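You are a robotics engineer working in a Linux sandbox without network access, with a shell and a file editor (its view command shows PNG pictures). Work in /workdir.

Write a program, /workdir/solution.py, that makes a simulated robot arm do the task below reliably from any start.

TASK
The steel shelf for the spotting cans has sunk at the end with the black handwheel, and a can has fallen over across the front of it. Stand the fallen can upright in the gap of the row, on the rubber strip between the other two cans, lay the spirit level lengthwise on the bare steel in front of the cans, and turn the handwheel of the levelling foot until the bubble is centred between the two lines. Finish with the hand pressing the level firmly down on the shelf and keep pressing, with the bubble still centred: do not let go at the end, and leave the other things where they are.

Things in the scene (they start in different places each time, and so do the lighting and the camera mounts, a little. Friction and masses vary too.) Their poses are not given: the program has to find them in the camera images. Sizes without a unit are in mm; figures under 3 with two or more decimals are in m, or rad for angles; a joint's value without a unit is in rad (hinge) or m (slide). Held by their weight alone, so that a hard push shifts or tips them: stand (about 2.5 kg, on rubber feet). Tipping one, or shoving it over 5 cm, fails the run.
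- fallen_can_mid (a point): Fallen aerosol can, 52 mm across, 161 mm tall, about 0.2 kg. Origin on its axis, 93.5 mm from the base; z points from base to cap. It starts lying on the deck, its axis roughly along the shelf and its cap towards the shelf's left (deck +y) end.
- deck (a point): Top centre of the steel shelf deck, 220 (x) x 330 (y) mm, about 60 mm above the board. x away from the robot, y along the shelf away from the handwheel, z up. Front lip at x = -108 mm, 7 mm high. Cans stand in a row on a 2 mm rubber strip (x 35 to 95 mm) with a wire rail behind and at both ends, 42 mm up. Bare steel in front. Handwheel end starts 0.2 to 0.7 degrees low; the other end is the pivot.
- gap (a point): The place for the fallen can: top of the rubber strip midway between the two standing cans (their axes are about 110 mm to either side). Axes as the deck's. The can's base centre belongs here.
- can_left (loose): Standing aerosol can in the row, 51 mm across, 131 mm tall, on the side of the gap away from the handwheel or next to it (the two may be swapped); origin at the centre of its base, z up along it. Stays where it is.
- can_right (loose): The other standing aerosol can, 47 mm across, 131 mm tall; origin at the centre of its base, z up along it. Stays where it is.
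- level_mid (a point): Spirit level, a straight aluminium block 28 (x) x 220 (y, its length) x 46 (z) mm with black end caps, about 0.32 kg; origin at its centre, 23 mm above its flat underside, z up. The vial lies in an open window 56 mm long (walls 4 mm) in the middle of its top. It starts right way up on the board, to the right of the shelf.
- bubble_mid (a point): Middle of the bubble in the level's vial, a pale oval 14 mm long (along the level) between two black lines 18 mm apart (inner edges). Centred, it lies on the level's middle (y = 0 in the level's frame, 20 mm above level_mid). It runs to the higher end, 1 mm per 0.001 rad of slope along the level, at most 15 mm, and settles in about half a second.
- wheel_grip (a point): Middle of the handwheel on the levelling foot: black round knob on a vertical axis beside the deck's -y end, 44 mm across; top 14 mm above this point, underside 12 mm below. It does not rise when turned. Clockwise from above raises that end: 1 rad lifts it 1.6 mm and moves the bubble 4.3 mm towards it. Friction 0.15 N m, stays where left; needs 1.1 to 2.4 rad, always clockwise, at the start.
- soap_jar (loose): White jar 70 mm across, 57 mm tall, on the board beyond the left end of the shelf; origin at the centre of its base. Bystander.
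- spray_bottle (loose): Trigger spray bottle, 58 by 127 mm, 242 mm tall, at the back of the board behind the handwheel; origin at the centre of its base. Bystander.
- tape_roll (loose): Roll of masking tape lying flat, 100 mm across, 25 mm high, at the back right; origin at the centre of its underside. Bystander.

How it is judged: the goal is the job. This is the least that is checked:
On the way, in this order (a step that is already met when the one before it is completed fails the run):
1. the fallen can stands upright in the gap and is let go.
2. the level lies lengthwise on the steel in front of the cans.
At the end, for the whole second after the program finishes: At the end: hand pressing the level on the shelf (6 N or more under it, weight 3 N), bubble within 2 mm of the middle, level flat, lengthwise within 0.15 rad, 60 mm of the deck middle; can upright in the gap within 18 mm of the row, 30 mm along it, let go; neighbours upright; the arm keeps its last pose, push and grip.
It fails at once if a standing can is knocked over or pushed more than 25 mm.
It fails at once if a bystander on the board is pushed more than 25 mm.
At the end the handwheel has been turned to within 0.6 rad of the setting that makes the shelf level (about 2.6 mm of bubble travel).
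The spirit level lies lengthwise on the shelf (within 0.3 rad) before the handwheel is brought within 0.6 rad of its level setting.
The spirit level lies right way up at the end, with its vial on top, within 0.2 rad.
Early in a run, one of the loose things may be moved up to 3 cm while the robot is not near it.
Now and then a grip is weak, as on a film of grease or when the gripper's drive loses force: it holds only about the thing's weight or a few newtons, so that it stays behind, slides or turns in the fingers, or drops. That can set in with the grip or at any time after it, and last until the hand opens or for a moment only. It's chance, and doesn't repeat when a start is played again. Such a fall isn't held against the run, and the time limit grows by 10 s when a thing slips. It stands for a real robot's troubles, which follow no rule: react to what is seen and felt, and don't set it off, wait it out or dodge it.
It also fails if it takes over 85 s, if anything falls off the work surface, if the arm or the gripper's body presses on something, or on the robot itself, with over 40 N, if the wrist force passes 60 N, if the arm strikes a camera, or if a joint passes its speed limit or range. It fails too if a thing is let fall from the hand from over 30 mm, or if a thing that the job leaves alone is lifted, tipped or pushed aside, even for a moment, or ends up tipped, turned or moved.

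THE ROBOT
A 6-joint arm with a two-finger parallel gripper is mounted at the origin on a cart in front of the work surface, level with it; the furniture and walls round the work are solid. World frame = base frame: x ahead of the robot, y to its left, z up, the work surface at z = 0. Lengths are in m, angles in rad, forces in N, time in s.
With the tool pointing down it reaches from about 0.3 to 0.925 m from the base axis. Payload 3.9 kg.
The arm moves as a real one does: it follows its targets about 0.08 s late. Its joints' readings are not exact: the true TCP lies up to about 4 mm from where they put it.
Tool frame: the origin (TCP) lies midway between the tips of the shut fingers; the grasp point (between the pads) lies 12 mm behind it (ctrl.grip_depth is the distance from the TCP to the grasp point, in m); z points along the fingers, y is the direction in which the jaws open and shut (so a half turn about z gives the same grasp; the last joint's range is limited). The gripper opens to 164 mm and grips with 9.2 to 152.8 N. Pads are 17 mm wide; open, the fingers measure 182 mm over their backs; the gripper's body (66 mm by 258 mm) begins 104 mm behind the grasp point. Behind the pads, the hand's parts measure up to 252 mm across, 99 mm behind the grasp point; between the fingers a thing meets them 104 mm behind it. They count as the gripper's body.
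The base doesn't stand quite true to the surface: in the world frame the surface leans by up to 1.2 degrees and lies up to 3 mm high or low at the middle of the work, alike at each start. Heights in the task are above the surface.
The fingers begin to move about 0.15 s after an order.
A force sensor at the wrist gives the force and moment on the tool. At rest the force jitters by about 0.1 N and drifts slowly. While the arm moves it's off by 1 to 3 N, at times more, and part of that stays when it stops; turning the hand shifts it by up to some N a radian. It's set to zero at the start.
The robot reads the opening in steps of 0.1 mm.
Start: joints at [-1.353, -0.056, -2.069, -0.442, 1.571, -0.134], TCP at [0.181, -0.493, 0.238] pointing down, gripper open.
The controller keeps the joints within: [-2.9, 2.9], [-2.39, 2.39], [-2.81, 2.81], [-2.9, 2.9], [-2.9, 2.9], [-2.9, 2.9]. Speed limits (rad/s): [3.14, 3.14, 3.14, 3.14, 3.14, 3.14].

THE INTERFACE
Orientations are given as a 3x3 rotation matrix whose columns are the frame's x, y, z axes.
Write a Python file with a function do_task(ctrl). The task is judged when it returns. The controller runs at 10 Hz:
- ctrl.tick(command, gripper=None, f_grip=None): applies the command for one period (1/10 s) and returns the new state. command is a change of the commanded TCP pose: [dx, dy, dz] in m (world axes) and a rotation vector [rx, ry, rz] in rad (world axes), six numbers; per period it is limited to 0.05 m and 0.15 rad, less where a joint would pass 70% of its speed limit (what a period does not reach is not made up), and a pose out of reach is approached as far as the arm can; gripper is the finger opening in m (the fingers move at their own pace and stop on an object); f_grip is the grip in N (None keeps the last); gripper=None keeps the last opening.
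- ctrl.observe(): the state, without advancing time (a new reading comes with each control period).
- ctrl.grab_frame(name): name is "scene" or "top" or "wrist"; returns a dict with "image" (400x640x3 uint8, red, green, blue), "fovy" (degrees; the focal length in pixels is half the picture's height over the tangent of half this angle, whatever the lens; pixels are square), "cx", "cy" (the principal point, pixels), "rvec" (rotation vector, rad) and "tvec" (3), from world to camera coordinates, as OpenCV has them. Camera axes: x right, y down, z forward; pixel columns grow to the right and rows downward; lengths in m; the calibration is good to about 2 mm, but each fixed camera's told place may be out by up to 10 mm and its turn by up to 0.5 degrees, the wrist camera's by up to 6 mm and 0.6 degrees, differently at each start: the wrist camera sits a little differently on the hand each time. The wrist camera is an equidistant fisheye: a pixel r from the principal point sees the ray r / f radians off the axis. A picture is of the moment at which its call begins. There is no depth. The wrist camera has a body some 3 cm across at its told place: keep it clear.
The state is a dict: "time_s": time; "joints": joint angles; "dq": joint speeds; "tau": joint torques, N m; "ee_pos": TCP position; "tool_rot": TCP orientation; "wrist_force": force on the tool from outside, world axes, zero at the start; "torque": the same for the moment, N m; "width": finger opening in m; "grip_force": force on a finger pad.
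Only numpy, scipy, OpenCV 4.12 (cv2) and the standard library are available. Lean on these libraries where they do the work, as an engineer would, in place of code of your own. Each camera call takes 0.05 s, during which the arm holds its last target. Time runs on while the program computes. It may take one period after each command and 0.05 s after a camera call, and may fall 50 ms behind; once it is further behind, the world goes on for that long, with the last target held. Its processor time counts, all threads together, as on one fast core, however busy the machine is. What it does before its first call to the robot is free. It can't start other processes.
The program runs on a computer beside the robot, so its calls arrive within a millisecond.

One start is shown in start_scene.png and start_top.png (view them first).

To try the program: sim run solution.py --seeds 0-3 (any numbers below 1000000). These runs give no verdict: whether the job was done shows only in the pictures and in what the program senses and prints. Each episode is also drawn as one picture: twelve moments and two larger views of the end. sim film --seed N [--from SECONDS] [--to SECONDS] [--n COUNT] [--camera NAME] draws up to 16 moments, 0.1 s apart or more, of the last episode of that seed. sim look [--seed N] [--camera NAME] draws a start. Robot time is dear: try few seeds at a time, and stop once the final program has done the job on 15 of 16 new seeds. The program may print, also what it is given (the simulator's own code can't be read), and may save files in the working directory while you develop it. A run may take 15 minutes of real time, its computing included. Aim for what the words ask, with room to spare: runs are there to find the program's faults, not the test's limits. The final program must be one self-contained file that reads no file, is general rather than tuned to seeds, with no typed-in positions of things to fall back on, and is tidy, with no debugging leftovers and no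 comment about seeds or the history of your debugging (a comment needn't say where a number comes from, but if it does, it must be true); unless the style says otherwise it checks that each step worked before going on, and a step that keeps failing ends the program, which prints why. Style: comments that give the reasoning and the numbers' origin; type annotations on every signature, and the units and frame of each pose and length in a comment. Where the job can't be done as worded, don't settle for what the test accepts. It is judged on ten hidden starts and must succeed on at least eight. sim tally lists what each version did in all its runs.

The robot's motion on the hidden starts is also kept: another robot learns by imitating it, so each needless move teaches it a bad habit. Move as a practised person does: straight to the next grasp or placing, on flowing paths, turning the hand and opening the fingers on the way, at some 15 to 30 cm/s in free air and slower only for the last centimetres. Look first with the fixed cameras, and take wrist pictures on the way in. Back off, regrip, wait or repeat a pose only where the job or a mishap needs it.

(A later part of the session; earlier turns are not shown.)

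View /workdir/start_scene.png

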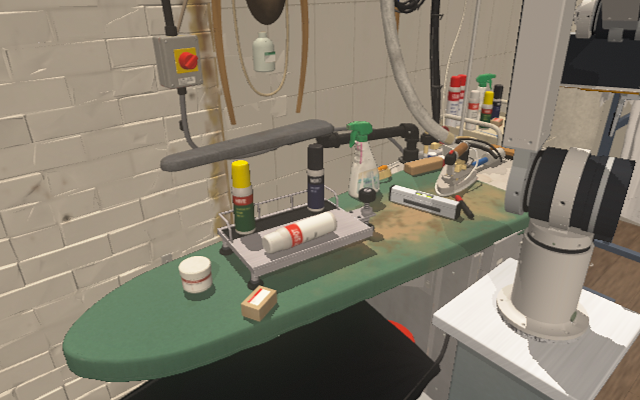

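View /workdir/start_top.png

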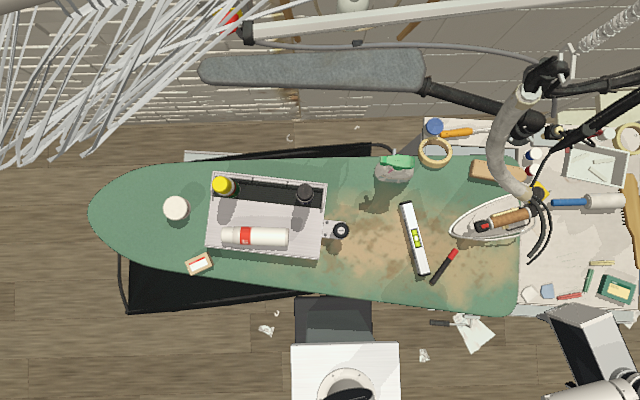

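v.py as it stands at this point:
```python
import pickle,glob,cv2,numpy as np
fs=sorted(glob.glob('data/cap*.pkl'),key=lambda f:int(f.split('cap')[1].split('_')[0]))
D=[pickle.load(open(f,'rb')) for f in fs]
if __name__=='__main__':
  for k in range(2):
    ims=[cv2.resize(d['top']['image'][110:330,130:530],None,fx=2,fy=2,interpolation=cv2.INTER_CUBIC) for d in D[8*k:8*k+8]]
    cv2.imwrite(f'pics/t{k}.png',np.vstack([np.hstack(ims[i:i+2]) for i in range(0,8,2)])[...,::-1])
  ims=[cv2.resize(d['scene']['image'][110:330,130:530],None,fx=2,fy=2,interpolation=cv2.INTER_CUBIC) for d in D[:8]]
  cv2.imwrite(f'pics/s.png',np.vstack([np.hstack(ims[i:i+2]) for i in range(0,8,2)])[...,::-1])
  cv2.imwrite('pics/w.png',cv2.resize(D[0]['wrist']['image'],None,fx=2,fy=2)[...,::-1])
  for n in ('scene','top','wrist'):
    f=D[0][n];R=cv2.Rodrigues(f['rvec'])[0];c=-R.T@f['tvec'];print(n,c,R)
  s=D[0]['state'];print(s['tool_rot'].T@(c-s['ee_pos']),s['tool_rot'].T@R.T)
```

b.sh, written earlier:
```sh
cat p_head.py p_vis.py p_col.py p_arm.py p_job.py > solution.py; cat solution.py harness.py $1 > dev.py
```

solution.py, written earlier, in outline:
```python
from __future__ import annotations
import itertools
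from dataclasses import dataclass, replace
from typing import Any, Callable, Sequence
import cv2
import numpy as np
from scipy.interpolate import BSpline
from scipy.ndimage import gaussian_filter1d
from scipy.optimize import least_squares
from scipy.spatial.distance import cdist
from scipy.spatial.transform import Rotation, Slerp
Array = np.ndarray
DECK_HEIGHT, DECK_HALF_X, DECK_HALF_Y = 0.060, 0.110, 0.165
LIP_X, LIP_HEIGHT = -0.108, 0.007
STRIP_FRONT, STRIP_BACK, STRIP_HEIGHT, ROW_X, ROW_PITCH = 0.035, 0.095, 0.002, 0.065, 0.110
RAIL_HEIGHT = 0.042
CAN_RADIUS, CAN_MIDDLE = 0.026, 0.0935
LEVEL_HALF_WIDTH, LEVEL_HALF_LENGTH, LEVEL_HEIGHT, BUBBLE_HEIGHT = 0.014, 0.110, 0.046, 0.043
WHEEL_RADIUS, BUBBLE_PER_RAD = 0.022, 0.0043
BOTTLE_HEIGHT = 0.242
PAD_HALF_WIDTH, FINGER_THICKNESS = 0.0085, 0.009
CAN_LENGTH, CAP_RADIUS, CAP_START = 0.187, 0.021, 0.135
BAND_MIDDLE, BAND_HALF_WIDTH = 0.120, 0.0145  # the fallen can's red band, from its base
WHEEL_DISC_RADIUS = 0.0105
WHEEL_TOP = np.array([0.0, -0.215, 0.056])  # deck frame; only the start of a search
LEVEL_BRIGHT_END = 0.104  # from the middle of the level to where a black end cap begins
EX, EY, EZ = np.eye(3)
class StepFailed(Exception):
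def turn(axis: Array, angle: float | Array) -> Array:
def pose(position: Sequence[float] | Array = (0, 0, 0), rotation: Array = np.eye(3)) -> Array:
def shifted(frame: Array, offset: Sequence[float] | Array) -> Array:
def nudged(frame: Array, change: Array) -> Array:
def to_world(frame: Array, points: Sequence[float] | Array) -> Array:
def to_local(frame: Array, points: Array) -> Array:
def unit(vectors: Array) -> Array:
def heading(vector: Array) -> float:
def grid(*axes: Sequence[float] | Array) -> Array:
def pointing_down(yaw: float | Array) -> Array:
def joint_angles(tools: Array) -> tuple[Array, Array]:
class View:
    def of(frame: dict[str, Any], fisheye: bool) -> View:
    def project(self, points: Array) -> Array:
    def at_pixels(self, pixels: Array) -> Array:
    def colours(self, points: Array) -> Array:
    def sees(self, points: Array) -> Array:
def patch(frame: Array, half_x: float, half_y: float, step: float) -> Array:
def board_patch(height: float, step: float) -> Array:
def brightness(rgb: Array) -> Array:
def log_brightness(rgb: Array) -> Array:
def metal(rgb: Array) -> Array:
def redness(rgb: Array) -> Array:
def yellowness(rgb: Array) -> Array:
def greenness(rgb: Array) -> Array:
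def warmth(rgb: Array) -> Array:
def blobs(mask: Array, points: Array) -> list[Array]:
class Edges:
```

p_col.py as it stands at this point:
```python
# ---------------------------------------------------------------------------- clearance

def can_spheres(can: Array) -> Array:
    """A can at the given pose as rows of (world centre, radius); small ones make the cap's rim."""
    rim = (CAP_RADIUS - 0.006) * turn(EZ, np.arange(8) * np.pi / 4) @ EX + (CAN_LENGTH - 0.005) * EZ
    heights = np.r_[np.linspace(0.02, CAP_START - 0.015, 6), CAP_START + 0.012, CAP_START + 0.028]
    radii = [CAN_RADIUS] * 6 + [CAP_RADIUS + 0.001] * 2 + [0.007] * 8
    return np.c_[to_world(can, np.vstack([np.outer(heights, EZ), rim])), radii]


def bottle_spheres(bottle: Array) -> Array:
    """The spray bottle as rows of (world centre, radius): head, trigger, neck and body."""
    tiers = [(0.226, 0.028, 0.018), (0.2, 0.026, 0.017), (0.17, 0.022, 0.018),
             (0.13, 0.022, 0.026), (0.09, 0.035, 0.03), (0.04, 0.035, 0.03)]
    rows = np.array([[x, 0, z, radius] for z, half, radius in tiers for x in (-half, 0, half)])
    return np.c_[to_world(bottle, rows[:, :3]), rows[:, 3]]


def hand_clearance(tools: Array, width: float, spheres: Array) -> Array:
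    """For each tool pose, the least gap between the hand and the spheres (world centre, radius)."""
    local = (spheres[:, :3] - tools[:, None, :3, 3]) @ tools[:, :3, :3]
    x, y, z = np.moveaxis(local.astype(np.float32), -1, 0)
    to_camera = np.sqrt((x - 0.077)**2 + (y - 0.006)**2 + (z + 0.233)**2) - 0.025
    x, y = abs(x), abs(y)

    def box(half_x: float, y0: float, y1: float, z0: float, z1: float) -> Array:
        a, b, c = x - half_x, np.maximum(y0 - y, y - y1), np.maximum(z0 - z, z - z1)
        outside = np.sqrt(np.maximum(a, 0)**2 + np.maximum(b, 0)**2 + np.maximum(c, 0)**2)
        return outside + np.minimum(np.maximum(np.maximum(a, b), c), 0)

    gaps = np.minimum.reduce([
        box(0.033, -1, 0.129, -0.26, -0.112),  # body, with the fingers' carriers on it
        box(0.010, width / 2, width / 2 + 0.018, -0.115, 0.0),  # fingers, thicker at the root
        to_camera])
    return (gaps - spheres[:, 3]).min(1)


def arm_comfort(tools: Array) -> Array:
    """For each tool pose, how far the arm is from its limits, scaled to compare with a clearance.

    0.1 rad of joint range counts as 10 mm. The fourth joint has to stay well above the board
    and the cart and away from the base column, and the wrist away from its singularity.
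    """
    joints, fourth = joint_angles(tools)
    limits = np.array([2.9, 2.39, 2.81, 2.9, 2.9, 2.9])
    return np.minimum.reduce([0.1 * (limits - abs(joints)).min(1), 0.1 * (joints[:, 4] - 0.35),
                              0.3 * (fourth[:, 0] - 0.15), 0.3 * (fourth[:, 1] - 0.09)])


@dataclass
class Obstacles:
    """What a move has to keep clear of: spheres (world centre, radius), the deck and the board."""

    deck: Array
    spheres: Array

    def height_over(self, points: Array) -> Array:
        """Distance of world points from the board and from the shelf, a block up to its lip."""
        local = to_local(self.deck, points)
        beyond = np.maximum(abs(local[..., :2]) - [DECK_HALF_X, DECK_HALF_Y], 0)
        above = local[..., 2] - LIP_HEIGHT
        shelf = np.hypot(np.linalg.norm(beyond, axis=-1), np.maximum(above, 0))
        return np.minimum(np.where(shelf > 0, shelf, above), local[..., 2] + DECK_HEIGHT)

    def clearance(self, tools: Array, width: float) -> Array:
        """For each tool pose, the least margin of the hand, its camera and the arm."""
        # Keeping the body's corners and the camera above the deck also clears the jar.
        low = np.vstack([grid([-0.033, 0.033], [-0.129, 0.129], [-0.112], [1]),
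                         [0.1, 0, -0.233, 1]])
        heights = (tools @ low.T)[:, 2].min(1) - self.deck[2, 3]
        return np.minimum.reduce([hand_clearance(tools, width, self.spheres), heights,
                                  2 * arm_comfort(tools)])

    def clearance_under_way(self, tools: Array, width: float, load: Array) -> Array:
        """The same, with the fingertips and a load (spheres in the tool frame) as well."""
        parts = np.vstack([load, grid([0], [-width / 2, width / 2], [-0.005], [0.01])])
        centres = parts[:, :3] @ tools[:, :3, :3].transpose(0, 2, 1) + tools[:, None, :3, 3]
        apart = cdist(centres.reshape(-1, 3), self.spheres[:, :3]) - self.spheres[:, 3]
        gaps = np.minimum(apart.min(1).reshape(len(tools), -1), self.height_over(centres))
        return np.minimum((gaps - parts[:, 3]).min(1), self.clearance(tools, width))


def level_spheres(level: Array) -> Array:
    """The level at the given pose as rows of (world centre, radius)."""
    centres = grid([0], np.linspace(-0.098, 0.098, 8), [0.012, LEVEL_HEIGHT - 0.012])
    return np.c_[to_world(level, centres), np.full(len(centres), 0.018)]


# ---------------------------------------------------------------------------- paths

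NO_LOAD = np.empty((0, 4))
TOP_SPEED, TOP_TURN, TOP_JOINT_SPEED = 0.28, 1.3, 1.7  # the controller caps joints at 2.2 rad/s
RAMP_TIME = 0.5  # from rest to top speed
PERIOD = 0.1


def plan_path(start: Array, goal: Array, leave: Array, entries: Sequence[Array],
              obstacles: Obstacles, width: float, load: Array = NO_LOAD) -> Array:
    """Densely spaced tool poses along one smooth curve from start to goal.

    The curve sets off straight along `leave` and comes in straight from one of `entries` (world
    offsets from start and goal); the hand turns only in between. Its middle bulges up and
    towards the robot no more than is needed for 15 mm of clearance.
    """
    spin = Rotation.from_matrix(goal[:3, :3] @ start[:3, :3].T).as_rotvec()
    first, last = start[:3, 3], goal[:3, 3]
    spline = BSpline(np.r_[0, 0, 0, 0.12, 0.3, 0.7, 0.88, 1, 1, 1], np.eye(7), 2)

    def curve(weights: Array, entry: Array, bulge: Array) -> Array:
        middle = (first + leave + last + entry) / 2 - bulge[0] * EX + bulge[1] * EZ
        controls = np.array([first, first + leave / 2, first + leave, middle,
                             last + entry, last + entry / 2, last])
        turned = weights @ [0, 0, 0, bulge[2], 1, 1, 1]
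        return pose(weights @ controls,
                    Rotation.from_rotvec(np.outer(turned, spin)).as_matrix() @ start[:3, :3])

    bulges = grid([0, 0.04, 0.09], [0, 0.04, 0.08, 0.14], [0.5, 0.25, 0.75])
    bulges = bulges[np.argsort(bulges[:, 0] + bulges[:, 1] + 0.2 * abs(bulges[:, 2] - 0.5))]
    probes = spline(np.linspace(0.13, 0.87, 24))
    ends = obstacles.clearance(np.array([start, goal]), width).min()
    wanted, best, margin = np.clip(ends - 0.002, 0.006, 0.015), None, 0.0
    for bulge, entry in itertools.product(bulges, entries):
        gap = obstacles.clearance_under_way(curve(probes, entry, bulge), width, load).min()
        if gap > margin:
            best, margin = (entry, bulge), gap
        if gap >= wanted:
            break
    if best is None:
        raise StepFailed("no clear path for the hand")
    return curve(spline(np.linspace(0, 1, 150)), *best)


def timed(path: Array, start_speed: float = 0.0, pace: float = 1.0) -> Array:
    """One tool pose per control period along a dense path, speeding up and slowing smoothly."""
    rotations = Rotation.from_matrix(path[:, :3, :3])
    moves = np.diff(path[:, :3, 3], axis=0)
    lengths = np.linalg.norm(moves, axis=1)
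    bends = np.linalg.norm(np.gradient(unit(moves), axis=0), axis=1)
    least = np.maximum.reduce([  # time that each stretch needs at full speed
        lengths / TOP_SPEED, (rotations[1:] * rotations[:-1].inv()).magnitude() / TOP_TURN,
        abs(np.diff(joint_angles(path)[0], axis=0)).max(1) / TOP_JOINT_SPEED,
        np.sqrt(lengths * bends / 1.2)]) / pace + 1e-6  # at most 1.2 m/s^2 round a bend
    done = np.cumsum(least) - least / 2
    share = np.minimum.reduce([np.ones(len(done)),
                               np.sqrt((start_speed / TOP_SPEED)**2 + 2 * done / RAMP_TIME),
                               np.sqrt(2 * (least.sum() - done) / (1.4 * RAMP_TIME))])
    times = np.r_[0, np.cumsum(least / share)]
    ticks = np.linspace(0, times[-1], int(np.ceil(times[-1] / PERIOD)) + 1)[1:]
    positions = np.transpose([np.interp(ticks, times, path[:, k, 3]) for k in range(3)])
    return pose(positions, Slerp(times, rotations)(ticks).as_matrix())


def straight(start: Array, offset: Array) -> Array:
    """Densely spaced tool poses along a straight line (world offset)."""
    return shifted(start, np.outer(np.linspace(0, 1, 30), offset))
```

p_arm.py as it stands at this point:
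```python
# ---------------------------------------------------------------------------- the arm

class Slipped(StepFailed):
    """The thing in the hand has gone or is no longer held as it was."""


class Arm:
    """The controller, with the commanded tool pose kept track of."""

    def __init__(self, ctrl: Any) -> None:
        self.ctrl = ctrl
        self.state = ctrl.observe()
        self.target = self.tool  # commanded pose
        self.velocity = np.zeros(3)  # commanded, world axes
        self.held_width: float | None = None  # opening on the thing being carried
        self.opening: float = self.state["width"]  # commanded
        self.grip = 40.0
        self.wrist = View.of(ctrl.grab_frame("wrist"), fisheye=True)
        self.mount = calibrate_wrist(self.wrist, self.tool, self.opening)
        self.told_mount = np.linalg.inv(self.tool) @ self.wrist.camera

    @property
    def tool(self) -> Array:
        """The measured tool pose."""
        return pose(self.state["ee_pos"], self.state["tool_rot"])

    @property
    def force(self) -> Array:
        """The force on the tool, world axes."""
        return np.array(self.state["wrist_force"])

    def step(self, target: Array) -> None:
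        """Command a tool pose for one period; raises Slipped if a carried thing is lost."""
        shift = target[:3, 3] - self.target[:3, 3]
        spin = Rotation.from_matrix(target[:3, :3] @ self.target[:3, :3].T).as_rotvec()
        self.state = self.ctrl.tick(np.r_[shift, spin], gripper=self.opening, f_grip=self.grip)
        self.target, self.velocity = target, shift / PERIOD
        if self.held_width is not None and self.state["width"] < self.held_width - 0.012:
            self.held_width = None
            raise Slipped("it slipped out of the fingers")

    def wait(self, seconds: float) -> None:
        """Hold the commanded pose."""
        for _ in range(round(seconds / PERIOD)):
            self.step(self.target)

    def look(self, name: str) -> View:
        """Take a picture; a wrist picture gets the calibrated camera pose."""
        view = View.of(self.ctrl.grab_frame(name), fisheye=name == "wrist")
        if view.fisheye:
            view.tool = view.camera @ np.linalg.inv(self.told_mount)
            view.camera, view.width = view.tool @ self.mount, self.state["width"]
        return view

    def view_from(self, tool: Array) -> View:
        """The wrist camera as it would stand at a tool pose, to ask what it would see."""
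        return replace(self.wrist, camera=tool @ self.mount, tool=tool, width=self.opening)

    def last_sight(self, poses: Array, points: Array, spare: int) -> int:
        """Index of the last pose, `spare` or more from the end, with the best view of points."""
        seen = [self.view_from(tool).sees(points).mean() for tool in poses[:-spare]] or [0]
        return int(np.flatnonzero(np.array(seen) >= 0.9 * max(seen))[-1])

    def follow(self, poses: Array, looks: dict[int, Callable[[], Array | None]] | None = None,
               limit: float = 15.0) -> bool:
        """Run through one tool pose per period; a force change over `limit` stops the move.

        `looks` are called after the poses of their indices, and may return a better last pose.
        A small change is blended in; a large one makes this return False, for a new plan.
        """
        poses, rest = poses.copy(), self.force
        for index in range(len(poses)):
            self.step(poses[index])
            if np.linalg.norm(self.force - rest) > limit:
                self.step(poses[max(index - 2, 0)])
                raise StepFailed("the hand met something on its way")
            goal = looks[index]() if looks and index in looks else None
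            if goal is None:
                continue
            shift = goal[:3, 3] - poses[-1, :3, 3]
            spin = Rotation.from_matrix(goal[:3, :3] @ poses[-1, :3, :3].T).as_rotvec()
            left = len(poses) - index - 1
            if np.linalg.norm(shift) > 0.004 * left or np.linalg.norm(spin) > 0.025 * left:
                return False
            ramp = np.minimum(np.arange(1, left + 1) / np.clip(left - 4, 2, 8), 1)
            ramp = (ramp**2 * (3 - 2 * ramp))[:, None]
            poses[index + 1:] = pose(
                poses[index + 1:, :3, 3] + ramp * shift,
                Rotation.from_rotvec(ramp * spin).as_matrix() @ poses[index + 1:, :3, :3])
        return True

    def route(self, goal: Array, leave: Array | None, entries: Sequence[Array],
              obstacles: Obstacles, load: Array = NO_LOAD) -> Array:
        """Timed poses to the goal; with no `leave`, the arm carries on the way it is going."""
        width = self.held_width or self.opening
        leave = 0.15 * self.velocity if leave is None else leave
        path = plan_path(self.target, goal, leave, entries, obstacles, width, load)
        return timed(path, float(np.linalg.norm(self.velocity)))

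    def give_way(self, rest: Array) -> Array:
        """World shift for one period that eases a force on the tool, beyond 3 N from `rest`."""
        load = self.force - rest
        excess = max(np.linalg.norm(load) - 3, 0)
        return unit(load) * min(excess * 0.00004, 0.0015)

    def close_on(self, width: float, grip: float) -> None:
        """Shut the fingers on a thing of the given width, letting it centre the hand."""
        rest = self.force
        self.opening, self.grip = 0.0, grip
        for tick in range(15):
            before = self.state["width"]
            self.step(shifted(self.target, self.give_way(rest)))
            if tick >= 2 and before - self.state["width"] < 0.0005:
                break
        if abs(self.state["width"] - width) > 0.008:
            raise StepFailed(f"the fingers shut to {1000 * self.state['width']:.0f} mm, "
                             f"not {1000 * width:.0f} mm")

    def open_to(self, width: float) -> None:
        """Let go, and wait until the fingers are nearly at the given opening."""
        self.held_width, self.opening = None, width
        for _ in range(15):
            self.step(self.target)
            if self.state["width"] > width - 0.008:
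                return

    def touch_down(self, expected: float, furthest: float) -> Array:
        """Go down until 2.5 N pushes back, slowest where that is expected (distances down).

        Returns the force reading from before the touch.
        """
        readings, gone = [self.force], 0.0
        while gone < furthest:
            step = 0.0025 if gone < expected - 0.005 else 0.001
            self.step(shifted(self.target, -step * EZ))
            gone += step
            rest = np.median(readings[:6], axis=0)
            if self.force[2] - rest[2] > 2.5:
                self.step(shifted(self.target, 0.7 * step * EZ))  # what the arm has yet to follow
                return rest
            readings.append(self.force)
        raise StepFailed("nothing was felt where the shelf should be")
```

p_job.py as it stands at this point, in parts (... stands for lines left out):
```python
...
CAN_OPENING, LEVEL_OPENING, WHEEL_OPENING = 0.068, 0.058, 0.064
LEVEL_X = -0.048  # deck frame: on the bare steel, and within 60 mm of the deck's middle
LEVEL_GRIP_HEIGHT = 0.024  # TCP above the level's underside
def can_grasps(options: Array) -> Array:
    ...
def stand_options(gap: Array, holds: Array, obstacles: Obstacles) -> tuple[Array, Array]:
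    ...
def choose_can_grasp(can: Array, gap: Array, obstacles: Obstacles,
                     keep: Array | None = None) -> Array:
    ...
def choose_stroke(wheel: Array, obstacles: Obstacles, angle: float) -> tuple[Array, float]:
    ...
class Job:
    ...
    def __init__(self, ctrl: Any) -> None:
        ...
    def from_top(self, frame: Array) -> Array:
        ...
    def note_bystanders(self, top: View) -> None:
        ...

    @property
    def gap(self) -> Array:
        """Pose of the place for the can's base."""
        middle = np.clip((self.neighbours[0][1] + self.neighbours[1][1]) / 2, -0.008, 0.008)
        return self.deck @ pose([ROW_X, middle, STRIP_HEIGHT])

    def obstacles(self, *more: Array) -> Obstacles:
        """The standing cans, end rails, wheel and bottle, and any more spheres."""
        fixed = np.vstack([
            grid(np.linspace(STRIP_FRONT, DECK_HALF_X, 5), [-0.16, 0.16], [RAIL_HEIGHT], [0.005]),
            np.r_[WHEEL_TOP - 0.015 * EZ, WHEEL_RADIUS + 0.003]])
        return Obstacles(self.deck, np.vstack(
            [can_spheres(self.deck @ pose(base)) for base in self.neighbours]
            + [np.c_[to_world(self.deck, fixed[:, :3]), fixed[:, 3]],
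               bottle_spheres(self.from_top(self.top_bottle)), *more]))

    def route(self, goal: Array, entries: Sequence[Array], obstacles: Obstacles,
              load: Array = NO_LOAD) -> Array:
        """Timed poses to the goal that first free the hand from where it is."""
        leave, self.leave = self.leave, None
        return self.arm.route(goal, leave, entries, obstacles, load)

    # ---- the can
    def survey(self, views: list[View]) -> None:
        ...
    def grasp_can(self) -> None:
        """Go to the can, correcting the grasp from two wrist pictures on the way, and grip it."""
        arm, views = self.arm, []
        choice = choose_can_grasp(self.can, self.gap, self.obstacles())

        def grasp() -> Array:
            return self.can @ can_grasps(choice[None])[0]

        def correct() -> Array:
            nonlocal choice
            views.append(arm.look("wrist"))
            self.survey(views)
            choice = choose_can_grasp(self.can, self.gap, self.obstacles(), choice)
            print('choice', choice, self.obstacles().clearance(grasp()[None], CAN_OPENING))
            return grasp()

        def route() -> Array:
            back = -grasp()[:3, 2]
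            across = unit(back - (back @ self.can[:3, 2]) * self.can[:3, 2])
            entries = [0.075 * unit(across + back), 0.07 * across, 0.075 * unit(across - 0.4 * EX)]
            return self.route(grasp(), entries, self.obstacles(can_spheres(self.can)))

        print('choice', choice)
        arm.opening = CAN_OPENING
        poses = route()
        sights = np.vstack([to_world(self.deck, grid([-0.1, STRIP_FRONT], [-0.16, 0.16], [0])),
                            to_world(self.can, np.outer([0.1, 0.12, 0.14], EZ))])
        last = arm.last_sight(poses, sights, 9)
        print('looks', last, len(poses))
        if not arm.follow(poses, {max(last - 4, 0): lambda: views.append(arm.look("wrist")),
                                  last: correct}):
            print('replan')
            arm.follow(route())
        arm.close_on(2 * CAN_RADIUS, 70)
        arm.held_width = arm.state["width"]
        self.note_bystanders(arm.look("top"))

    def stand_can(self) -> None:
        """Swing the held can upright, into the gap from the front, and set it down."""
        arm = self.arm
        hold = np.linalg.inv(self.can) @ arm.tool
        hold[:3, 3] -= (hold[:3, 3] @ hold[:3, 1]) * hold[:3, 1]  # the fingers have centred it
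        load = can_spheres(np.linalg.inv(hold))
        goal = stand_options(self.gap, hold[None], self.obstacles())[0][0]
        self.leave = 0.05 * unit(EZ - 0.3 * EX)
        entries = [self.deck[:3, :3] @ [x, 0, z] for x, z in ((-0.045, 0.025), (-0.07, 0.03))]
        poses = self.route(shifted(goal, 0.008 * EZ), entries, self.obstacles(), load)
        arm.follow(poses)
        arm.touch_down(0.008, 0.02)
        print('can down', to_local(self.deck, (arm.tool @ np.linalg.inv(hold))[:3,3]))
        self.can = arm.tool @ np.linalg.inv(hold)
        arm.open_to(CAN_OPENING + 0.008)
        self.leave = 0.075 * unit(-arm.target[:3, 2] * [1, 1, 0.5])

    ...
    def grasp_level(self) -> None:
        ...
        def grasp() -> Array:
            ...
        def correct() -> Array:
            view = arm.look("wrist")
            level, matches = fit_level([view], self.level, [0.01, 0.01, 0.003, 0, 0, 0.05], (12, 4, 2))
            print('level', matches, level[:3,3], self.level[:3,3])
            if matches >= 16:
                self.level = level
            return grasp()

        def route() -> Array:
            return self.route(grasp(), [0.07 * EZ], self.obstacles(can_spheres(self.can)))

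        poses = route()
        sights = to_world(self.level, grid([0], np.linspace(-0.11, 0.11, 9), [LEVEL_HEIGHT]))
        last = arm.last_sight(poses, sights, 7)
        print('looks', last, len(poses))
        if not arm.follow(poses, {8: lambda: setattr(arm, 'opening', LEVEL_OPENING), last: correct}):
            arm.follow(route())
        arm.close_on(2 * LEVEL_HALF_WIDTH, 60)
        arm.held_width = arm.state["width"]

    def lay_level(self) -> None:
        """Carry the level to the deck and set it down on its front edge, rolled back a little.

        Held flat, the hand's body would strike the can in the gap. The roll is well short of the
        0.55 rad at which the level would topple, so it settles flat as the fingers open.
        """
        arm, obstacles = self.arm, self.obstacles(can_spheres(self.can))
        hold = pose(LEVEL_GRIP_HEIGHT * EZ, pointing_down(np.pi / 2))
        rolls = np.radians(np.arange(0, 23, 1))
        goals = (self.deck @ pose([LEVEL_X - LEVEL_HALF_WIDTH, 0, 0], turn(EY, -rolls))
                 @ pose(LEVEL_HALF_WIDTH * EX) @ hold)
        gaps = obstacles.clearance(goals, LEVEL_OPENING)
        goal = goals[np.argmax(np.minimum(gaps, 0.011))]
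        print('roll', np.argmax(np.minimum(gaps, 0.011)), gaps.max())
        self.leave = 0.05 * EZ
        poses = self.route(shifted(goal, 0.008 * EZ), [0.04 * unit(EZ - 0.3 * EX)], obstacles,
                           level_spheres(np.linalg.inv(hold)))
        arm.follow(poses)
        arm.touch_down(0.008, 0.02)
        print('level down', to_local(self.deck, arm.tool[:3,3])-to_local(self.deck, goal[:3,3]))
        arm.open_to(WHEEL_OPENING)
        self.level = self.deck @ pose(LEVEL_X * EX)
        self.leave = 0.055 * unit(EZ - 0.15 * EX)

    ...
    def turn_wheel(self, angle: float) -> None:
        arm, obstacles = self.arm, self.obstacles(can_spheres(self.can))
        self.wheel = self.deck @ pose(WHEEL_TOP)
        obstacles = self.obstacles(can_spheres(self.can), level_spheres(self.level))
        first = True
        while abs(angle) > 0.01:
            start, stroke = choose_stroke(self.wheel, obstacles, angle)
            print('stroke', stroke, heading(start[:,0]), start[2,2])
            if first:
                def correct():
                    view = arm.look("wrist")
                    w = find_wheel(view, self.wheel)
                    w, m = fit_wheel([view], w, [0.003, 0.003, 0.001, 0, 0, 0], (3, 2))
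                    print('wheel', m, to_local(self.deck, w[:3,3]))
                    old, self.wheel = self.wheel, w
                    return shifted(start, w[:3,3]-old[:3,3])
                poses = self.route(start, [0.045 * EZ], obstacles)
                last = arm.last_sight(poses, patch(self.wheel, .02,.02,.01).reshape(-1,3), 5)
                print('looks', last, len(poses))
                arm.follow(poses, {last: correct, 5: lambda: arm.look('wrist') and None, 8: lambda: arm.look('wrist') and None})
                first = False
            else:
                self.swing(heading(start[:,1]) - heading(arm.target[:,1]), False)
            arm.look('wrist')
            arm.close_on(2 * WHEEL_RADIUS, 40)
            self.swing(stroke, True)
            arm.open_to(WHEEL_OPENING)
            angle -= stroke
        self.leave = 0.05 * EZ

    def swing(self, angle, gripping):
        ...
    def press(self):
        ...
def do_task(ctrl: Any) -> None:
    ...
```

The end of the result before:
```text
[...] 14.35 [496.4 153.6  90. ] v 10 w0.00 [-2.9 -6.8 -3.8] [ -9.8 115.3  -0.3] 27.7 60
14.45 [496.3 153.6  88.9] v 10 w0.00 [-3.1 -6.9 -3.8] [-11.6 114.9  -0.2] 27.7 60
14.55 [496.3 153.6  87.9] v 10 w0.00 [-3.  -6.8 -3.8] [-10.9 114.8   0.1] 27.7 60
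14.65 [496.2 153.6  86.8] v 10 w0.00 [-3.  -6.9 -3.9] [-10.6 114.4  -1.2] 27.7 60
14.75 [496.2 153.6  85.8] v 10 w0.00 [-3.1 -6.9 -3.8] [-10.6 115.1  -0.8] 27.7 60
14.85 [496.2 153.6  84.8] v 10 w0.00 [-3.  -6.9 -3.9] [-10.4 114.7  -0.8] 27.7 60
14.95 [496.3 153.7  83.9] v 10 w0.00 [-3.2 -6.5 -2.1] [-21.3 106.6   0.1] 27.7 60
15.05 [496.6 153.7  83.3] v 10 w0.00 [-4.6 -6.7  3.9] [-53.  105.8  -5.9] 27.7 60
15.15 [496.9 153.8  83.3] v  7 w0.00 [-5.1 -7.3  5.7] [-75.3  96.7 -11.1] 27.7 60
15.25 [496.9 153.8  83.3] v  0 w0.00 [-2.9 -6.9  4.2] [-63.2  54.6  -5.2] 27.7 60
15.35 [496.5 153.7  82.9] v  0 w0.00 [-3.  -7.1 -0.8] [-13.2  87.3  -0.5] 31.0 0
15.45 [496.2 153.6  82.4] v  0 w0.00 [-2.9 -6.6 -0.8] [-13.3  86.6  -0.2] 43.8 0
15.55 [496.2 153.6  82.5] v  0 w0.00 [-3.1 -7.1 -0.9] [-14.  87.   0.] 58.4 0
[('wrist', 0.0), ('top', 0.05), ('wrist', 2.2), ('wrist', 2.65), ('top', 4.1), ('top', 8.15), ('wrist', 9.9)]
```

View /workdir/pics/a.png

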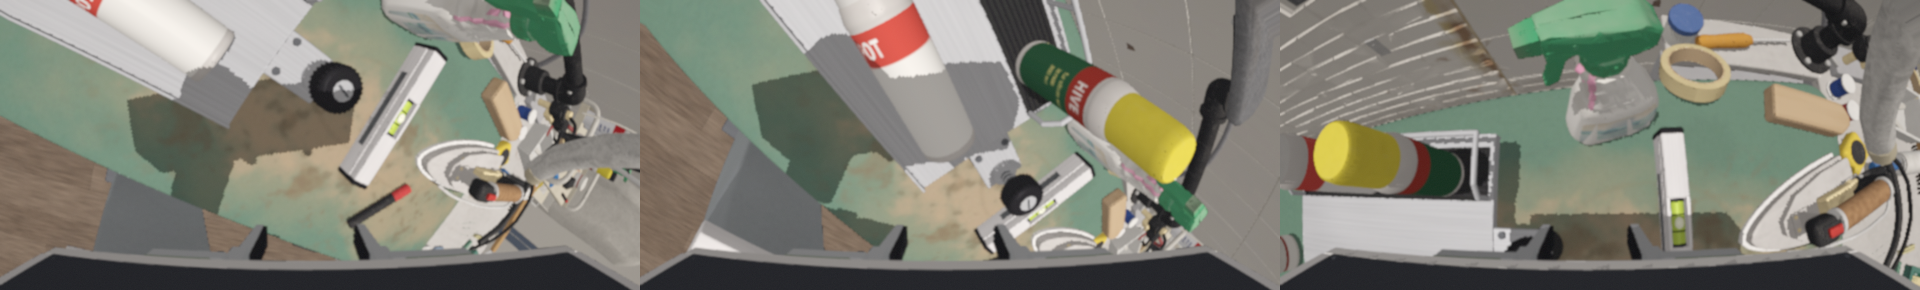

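```bash
cd /workdir; cat > ed.py <<'E'
def sub(f,a,b):
    s=open(f).read();assert s.count(a)==1,(f,a,s.count(a));open(f,'w').write(s.replace(a,b))
def between(f,a,b,new):
    s=open(f).read();i=s.index(a);j=s.index(b,i) if b else len(s);open(f,'w').write(s[:i]+new+s[j:])
E
python3 - <<'E'
from ed import *
between('p_col.py','def plan_path','    bulges = grid','''def plan_path(start: Array, goal: Array, leave: Array, entries: Sequence[Array],
              obstacles: Obstacles, width: float, load: Array, via: Array | None) -> Array:
    """Densely spaced tool poses along one smooth curve from start to goal.

    The curve sets off straight along `leave` and comes in straight from one of `entries` (world
    offsets from start and goal); the hand turns only in between. Its middle is drawn towards
    the pose `via`, if any, and bulges up and towards the robot no more than clearance needs.
    """
    first, last = start[:3, 3], goal[:3, 3]
    facing = Rotation.from_matrix([start[:3, :3], goal[:3, :3]])
    spline = BSpline(np.r_[0, 0, 0, 0.12, 0.3, 0.7, 0.88, 1, 1, 1], np.eye(7), 2)

    def curve(weights: Array, entry: Array, bulge: Array) -> Array:
        if via is None:
            middle, midway = (first + leave + last + entry) / 2, Slerp([0, 1], facing)(bulge[2])
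        else:
            middle, midway = via[:3, 3], Rotation.from_matrix(via[:3, :3])
        controls = np.array([first, first + leave / 2, first + leave,
                             middle - bulge[0] * EX + bulge[1] * EZ,
                             last + entry, last + entry / 2, last])
        shares = np.c_[weights[:, :3].sum(1), weights[:, 4:].sum(1)]
        spins = Rotation.from_rotvec(shares @ (facing * midway.inv()).as_rotvec())
        return pose(weights @ controls, (spins * midway).as_matrix())

''')
sub('p_arm.py','load: Array = NO_LOAD) -> Array:','load: Array, via: Array | None) -> Array:')
sub('p_arm.py','width, load)','width, load, via)')
sub('p_arm.py','''poses, rest = poses.copy(), self.force
''','''poses, forces = poses.copy(), [self.force]
''')
sub('p_arm.py','''            if np.linalg.norm(self.force - rest) > limit:''','''            forces = forces[-4:] + [self.force]  # only a quick change counts: turning shifts it
            if np.linalg.norm(forces[-1] - forces[0]) > limit:''')
sub('p_job.py','load: Array = NO_LOAD) -> Array:','load: Array = NO_LOAD, via: Array | None = None) -> Array:')
sub('p_job.py','obstacles, load)\n\n','obstacles, load, via)\n\n')
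sub('p_job.py','''        def route() -> Array:
            back''','''        def route(via: Array | None = None) -> Array:
            back''')
sub('p_job.py','[0.075 * unit(across + back), 0.07 * across, 0.075 * unit(across - 0.4 * EX)]','[0.07 * across, 0.075 * unit(across + back), 0.075 * unit(across - 0.4 * EX)]')
sub('p_job.py','self.obstacles(can_spheres(self.can)))\n\n        print(\'choice','self.obstacles(can_spheres(self.can)), via=via)\n\n        print(\'choice')
sub('p_job.py','''        poses = route()
        sights = np.vstack([to_world(self.deck, grid([-0.1, STRIP_FRONT], [-0.16, 0.16], [0])),
                            to_world(self.can, np.outer([0.1, 0.12, 0.14], EZ))])
''','''        poses = route(self.deck @ pose([-0.11, 0.04, 0.2], pointing_down(0.7)))
        sights = to_world(self.deck, np.vstack([grid([-0.1, STRIP_FRONT], [-0.16, 0.16], [0]),
                                                grid([ROW_X], [-0.13, 0.13], [0.14, CAN_LENGTH])]))
''')
sub('p_job.py','''        fixed = np.vstack([
            grid(np.linspace(STRIP_FRONT, DECK_HALF_X, 5), [-0.16, 0.16], [RAIL_HEIGHT], [0.005]),
            np.r_[WHEEL_TOP - 0.015 * EZ, WHEEL_RADIUS + 0.003]])
''','''        fixed = grid(np.linspace(STRIP_FRONT, DECK_HALF_X, 5), [-0.16, 0.16], [RAIL_HEIGHT], [0.005])
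        if wheel:
            fixed = np.vstack([fixed, np.r_[WHEEL_TOP - 0.015 * EZ, WHEEL_RADIUS + 0.003]])
''')
sub('p_job.py','*more: Array) ->','*more: Array, wheel: bool = True) ->')
sub('p_job.py','choose_stroke(self.wheel, obstacles, angle)','choose_stroke(self.wheel, self.obstacles(can_spheres(self.can), wheel=False), angle)')
sub('p_job.py','''        arm.follow(poses)
        arm.touch_down(0.008, 0.02)
        print('can''','''        dbg=lambda: [arm.look(n) for n in ('wrist','scene')] and None
        dbg()
        arm.follow(poses,{5:dbg,len(poses)-7:dbg})
        arm.touch_down(0.008, 0.02)
        print('can''')
E
cat > pv.py <<'E'
import pickle
from v import D
from solution import *
np.set_printoptions(precision=2,suppress=True,linewidth=200)
class Stop(Exception):pass
class C:
    def __init__(s,d):s.d=d
    def observe(s):return s.d['state']
    def grab_frame(s,n):return s.d[n]
for d in D:
    j=Job(C(d))
    def fol(poses,looks):
        k=max(looks);sights=to_world(j.deck, np.vstack([grid([-0.1, STRIP_FRONT], [-0.16, 0.16], [0]),grid([ROW_X], [-0.13, 0.13], [0.14, CAN_LENGTH])]))
        print(''.join(str(j.arm.view_from(p).sees(sights).sum()) for p in poses),j.arm.view_from(poses[k]).sees(sights)*1,to_local(j.deck,poses[k][:3,3]),poses[k][:3,2])
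        print((np.linalg.norm(np.diff(poses[:,:3,3],axis=0),axis=1)*1000).astype(int));raise Stop
    j.arm.follow=fol
    try:j.grasp_can()
    except Stop:pass
E
sh b.sh; python3 pv.py
```

```text
choice [ 0.06  0.61 -0.3   0.01]
Traceback (most recent call last):
  File "/workdir/pv.py", line 17, in <module>
    try:j.grasp_can()
        ~~~~~~~~~~~^^
  File "/workdir/solution.py", line 1065, in grasp_can
    poses = route(self.deck @ pose([-0.11, 0.04, 0.2], pointing_down(0.7)))
  File "/workdir/solution.py", line 1061, in route
    return self.route(grasp(), entries, self.obstacles(can_spheres(self.can)), via=via)
           ~~~~~~~~~~^^^^^^^^^^^^^^^^^^^^^^^^^^^^^^^^^^^^^^^^^^^^^^^^^^^^^^^^^^^^^^^^^^
  File "/workdir/solution.py", line 1019, in route
    return self.arm.route(goal, leave, entries, obstacles, load, via)
           ~~~~~~~~~~~~~~^^^^^^^^^^^^^^^^^^^^^^^^^^^^^^^^^^^^^^^^^^^^
  File "/workdir/solution.py", line 822, in route
    path = plan_path(self.target, goal, leave, entries, obstacles, width, load, via)
  File "/workdir/solution.py", line 696, in plan_path
    raise StepFailed("no clear path for the hand")
solution.StepFailed: no clear path for the hand
```

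```bash
cd /workdir; python3 - <<'E'
from ed import *
sub('p_job.py','''        poses = route(self.deck @ pose([-0.11, 0.04, 0.2], pointing_down(0.7)))
''','''        short = to_local(self.deck, grasp()[:3, 3])[1] - 0.04
        poses = route(self.deck @ pose([-0.12, short, 0.19], pointing_down(0.5)))
''')
E
sh b.sh; python3 pv.py
```

```text
choice [ 0.06  0.61 -0.3   0.01]
Traceback (most recent call last):
  File "/workdir/pv.py", line 17, in <module>
    try:j.grasp_can()
        ~~~~~~~~~~~^^
  File "/workdir/solution.py", line 1066, in grasp_can
    poses = route(self.deck @ pose([-0.12, short, 0.19], pointing_down(0.5)))
  File "/workdir/solution.py", line 1061, in route
    return self.route(grasp(), entries, self.obstacles(can_spheres(self.can)), via=via)
           ~~~~~~~~~~^^^^^^^^^^^^^^^^^^^^^^^^^^^^^^^^^^^^^^^^^^^^^^^^^^^^^^^^^^^^^^^^^^
  File "/workdir/solution.py", line 1019, in route
    return self.arm.route(goal, leave, entries, obstacles, load, via)
           ~~~~~~~~~~~~~~^^^^^^^^^^^^^^^^^^^^^^^^^^^^^^^^^^^^^^^^^^^^
  File "/workdir/solution.py", line 822, in route
    path = plan_path(self.target, goal, leave, entries, obstacles, width, load, via)
  File "/workdir/solution.py", line 696, in plan_path
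    raise StepFailed("no clear path for the hand")
solution.StepFailed: no clear path for the hand
```

```bash
cd /workdir; cat > dbg.py <<'E'
import solution as S, numpy as np
o=S.Obstacles.clearance_under_way;n=[0]
def f(s,t,w,l):
    r=o(s,t,w,l);n[0]+=1
    if n[0]<4:print((r*1e3).astype(int),(S.hand_clearance(t,w,s.spheres)*1e3).astype(int),(S.arm_comfort(t)*2e3).astype(int),sep='\n')
    return r
S.Obstacles.clearance_under_way=f
exec(open('pv.py').read())
E
python3 dbg.py 2>&1 | head -12
```

```text
choice [ 0.06  0.61 -0.3   0.01]
[88 84 74 60 43 23  5 -4 -9 -7  0  9 21 33 46 58 69 75 68 58 49 40 32 25]
[439 431 415 391 354 315 282 238 206 187 177 156 139 126 115  94  80  75  70  60  50  41  34  27]
[ 88  84  74  60  43  23   5  -4  -9  -7   0   9  21  33  46  58  69  78  85  90  94  97  99 100]
[88 84 74 60 43 23  5 -5 -9 -7  0  9 21 35 49 62 73 80 70 59 50 41 33 26]
[439 431 415 391 354 315 282 238 206 187 177 155 139 125 114  93  83  82  71  61  51  43  35  28]
[ 88  84  74  60  43  23   5  -5  -9  -7   0   9  21  35  49  62  73  84  92  98 103 105 107 107]
[88 84 74 60 43 23  5 -5 -9 -8 -2  7 18 30 42 53 62 70 66 54 44 35 26 18]
[439 431 415 391 354 315 282 238 207 188 178 157 141 128 117  96  82  77  67  55  45  35  26  19]
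[88 84 74 60 43 23  5 -5 -9 -8 -2  7 18 30 42 53 62 70 76 81 84 87 89 91]
Traceback (most recent call last):
  File "/workdir/dbg.py", line 8, in <module>
```

```bash
cd /workdir; python3 - <<'E'
from ed import *
sub('p_col.py','''    return np.minimum.reduce([0.1 * (limits''','''    column = np.hypot(fourth[:, 0], np.maximum(fourth[:, 1] - 0.3, 0))
    return np.minimum.reduce([0.1 * (limits''')
sub('p_col.py','0.3 * (fourth[:, 0] - 0.15)','0.3 * (column - 0.15)')
E
sh b.sh; python3 pv.py
```

```text
choice [ 0.06  0.61 -0.3   0.01]
looks 14 35
00000011123466644544345554431121000 [1 1 1 1 1 1 0 0] [-0.18 -0.35  0.18] [-0.01 -0.02 -1.  ]
[ 8 14 20 25 27 27 27 27 27 27 27 27 27 27 27 27 27 27 27 27 27 27 26 22 18 15 14 16 20 19 15 11  7  3]
choice [ 0.13  0.96 -0.3   0.01]
looks 15 41
00000001122234564444334335555444456542222 [1 1 1 1 1 1 0 0] [-0.28 -0.32  0.18] [-0.01 -0.01 -1.  ]
[ 8 14 20 25 27 27 27 27 27 27 27 27 27 27 27 27 27 27 27 27 27 27 27 27 27 27 27 26 23 18 14 11 12 13 17 19 15 11  7  3]
choice [ 0.13  1.05 -0.09  0.01]
looks 13 39
000000112234564445443355555344555432222 [1 1 1 1 1 1 0 0] [-0.24 -0.32  0.18] [-0.01 -0.01 -1.  ]
[ 8 14 20 25 27 27 27 27 27 27 27 27 27 27 27 27 27 27 27 27 27 27 27 26 23 19 16 13 11  9 10 12 16 19 15 11  7  3]
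choice [ 0.06  0.61 -0.3   0.01]
looks 14 37
0000000112345665454443555544123111100 [1 1 1 1 1 1 0 0] [-0.19 -0.35  0.18] [-0.01 -0.01 -1.  ]
[ 8 14 19 25 27 27 27 27 27 27 27 27 27 27 27 27 27 27 27 27 27 27 27 26 22 19 15 13 13 15 19 19 15 11  7  3]
choice [ 0.13  0.96 -0.09  0.01]
looks 14 41
00000001122445654455443355554544665332222 [1 1 1 1 1 1 0 0] [-0.24 -0.33  0.18] [-0.01 -0.01 -1.  ]
[ 8 14 19 24 27 27 27 27 27 27 27 27 27 27 27 27 27 27 27 27 27 27 27 27 27 27 25 21 17 14 11 10 11 12 17 18 15 11  7  3]
choice [ 0.13  0.96 -0.09  0.01]
looks 16 43
0000000011123446644454433355553444565222222 [1 1 1 1 1 1 0 0] [-0.22 -0.33  0.18] [-0.01 -0.01 -1.  ]
[ 8 13 19 24 27 27 27 27 27 27 27 27 27 27 27 27 27 27 27 27 27 27 27 27 27 27 27 27 26 22 18 14 11 10 11 12 17 18 15 11  7  3]
choice [ 0.13  0.96 -0.35  0.01]
looks 14 40
0000000112234564444344335555444556542222 [1 1 1 1 1 1 0 0] [-0.28 -0.31  0.18] [-0.01 -0.01 -1.  ]
[ 8 13 19 24 27 27 27 27 27 27 27 27 27 27 27 27 27 27 27 27 27 27 27 27 27 27 25 21 17 14 11 12 14 18 18 15 11  7  3]
choice [ 0.13  1.05 -0.    0.01]
looks 16 42
000000001113445664455443555553444654422222 [1 1 1 1 1 1 0 0] [-0.19 -0.31  0.18] [-0.02 -0.01 -1.  ]
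[ 8 14 19 25 27 27 27 27 27 27 27 27 27 27 27 27 27 27 27 27 27 27 27 27 27 27 27 24 20 16 13 10  9 10 12 16 18 15 11  7  3]
choice [ 0.06  0.7  -0.3   0.01]
looks 15 37
0000000111345566545443555544322210000 [1 1 1 1 1 1 0 0] [-0.17 -0.34  0.18] [-0.01 -0.02 -1.  ]
[ 8 13 19 24 27 27 27 27 27 27 27 27 27 27 27 27 27 27 27 27 27 27 27 24 20 17 14 12 12 14 18 18 15 11  7  3]
choice [ 0.1   0.52 -0.3   0.01]
looks 15 39
000000011222346644454433455443244222233 [1 1 1 1 1 1 0 0] [-0.26 -0.34  0.18] [-0.   -0.01 -1.  ]
[ 8 13 19 24 27 27 27 27 27 27 27 27 27 27 27 27 27 27 27 27 27 27 27 27 27 27 24 20 17 14 13 15 19 18 14 11  7  3]
choice [ 0.13  1.05 -0.09  0.01]
looks 13 41
00000011222346544343333355554444565432222 [1 1 1 1 1 1 0 0] [-0.3  -0.33  0.18] [-0.01 -0.   -1.  ]
[ 8 14 19 24 27 27 27 27 27 27 27 27 27 27 27 27 27 27 27 27 27 27 27 27 27 26 23 19 16 13 10  9 10 12 16 18 15 11  7  3]
choice [ 0.13  1.13 -0.09  0.01]
looks 15 41
00000001122445664454443455555545565443222 [1 1 1 1 1 1 0 0] [-0.21 -0.31  0.18] [-0.02 -0.01 -1.  ]
[ 8 14 19 25 27 27 27 27 27 27 27 27 27 27 27 27 27 27 27 27 27 27 27 27 27 26 23 19 15 12 10  9 10 12 15 19 15 11  7  3]
choice [ 0.06  0.52 -0.17  0.01]
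looks 16 38
00000000111223566445443355544311210000 [1 1 1 1 1 1 0 0] [-0.18 -0.36  0.18] [-0.01 -0.02 -1.  ]
[ 8 14 19 25 27 27 27 27 27 27 27 27 27 27 27 27 27 27 27 27 27 27 27 27 27 25 21 17 14 13 15 19 19 15 11  7  3]
choice [ 0.06  0.61 -0.35  0.01]
looks 13 37
0000001122345644443433355544323211111 [1 1 1 1 1 1 0 0] [-0.29 -0.33  0.18] [-0.   -0.01 -1.  ]
[ 8 14 19 25 27 27 27 27 27 27 27 27 27 27 27 27 27 27 27 27 27 27 27 25 22 19 16 13 13 15 18 19 15 11  7  3]
choice [ 0.09  0.52 -0.35  0.01]
looks 15 39
000000001122345654454433355544234212222 [1 1 1 1 1 1 0 0] [-0.22 -0.37  0.18] [-0.01 -0.01 -1.  ]
[ 8 14 19 25 27 27 27 27 27 27 27 27 27 27 27 27 27 27 27 27 27 27 27 27 27 27 27 23 19 15 14 16 20 19 15 11  7  3]
choice [ 0.13  1.05 -0.    0.01]
looks 17 43
0000000011123445664454443455553444654423222 [1 1 1 1 1 1 0 0] [-0.19 -0.32  0.18] [-0.02 -0.01 -1.  ]
[ 8 14 20 25 27 27 27 27 27 27 27 27 27 27 27 27 27 27 27 27 27 27 27 27 27 27 27 27 26 21 17 14 11 10 10 12 16 18 15 11  7  3]
```

```bash
cd /workdir; python3 - <<'E'
from ed import *
sub('p_job.py','pose([-0.12, short, 0.19], pointing_down(0.5))','pose([-0.13, short, 0.21], pointing_down(0.4) @ turn(EY, 0.4))')
E
sh b.sh; python3 pv.py | grep -v choice
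```

```text
looks 16 37
0000000122355567877655655555431121000 [1 1 1 1 1 1 1 1] [-0.18 -0.31  0.19] [ 0.23 -0.03 -0.97]
[ 8 13 19 24 27 27 27 27 27 27 27 27 27 27 27 27 27 27 27 27 27 27 26 22 19 16 14 13 14 16 19 18 14 11  7  3]
looks 18 43
0000000011233555667666544566655554466542222 [1 1 1 1 1 0 1 1] [-0.26 -0.25  0.19] [ 0.22  0.01 -0.97]
[ 8 14 19 24 27 27 27 27 27 27 27 27 27 27 27 27 27 27 27 27 27 27 27 27 27 27 27 26 22 19 16 13 11 11 12 13 17 19 15 11  7  3]
looks 16 41
00000001234555777665456664443555555432222 [1 1 1 1 1 0 1 1] [-0.22 -0.24  0.19] [ 0.22 -0.   -0.98]
[ 8 14 19 25 27 27 27 27 27 27 27 27 27 27 27 27 27 27 27 27 27 27 27 25 22 19 16 14 12 10  9  9 10 12 15 19 15 11  7  3]
looks 16 38
00000001224555678776556654443223111100 [1 1 1 1 1 1 1 1] [-0.18 -0.29  0.19] [ 0.23 -0.02 -0.97]
[ 8 14 19 25 27 27 27 27 27 27 27 27 27 27 27 27 27 27 27 27 27 27 27 24 21 18 15 13 12 13 15 18 19 15 11  7  3]
looks 17 42
000000012234555777665456666554555565332222 [1 1 1 1 1 0 1 1] [-0.21 -0.24  0.19] [ 0.22 -0.01 -0.98]
[ 8 14 19 25 27 27 27 27 27 27 27 27 27 27 27 27 27 27 27 27 27 27 27 27 27 26 22 19 16 13 11 10 10 11 12 16 19 15 11  7  3]
looks 19 44
00000000122245556777665456665554555555222222 [1 1 1 1 1 0 1 1] [-0.2  -0.25  0.19] [ 0.22 -0.02 -0.98]
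[ 8 14 19 25 27 27 27 27 27 27 27 27 27 27 27 27 27 27 27 27 27 27 27 27 27 27 27 27 24 20 16 13 11 10 10 11 12 16 19 15 11  7  3]
looks 15 41
00000001133455576666544566555554446542222 [1 1 1 1 1 1 1 0] [-0.27 -0.28  0.19] [ 0.21  0.01 -0.98]
[ 8 14 19 24 27 27 27 27 27 27 27 27 27 27 27 27 27 27 27 27 27 27 27 27 27 26 22 19 16 13 11 11 12 14 17 19 15 11  7  3]
looks 20 43
0000000012244555777776556655445446655422222 [1 1 1 1 1 0 1 1] [-0.17 -0.2   0.19] [ 0.2  -0.04 -0.98]
[ 8 14 20 25 27 27 27 27 27 27 27 27 27 27 27 27 27 27 27 27 27 27 27 27 27 27 25 21 18 15 12 10  9  9 10 12 15 18 15 11  7  3]
looks 17 38
00000000123455678877556655554322210000 [1 1 1 1 1 1 1 1] [-0.16 -0.28  0.19] [ 0.23 -0.03 -0.97]
[ 8 14 19 24 27 27 27 27 27 27 27 27 27 27 27 27 27 27 27 27 27 27 26 22 19 16 13 12 11 12 14 18 19 15 11  7  3]
looks 18 40
0000000011335556777665456655443244222233 [1 1 1 1 1 0 1 1] [-0.23 -0.26  0.19] [ 0.24  0.02 -0.97]
[ 8 13 19 24 27 27 27 27 27 27 27 27 27 27 27 27 27 27 27 27 27 27 27 27 27 26 23 19 16 14 13 13 15 19 18 14 11  7  3]
looks 25 42
000000112335556666664445665443445565432222 [1 1 1 1 1 1 0 0] [-0.15 -0.03  0.18] [ 0.14 -0.14 -0.98]
[ 8 14 19 25 27 27 27 27 27 27 27 27 27 27 27 27 27 27 27 27 27 27 27 27 27 24 20 17 15 12 10  9  9 10 12 15 19 15 11  7  3]
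looks 18 43
0000000122345557777665556654445455555443222 [1 1 1 1 1 0 1 1] [-0.2  -0.24  0.19] [ 0.21 -0.03 -0.98]
[ 8 14 19 24 27 27 27 27 27 27 27 27 27 27 27 27 27 27 27 27 27 27 27 27 27 26 22 19 16 13 11  9  9  9 10 12 15 18 15 11  7  3]
looks 20 39
000000000122455567777555654544211210000 [1 1 1 1 1 0 1 1] [-0.16 -0.25  0.19] [ 0.24 -0.01 -0.97]
[ 8 14 19 25 27 27 27 27 27 27 27 27 27 27 27 27 27 27 27 27 27 27 27 27 26 23 19 16 14 12 13 15 19 19 15 11  7  3]
looks 14 38
00000011233555766665456654444323211111 [1 1 1 1 1 1 1 0] [-0.28 -0.31  0.19] [ 0.22  0.01 -0.98]
[ 8 14 19 25 27 27 27 27 27 27 27 27 27 27 27 27 27 27 27 27 27 27 27 24 21 18 16 14 12 13 15 19 19 15 11  7  3]
looks 19 40
0000000011235555777765456655444234212222 [1 1 1 1 1 0 1 1] [-0.2  -0.27  0.19] [ 0.25 -0.01 -0.97]
[ 8 14 19 25 27 27 27 27 27 27 27 27 27 27 27 27 27 27 27 27 27 27 27 27 27 27 26 22 18 15 13 14 16 19 19 15 11  7  3]
looks 19 45
000000000122245557787766566665434456654423222 [1 1 1 1 1 1 1 1] [-0.18 -0.27  0.19] [ 0.21 -0.03 -0.98]
[ 8 14 19 24 27 27 27 27 27 27 27 27 27 27 27 27 27 27 27 27 27 27 27 27 27 27 27 27 25 21 17 14 12 10  9 10 10 12 15 18 15 11  7  3]
```

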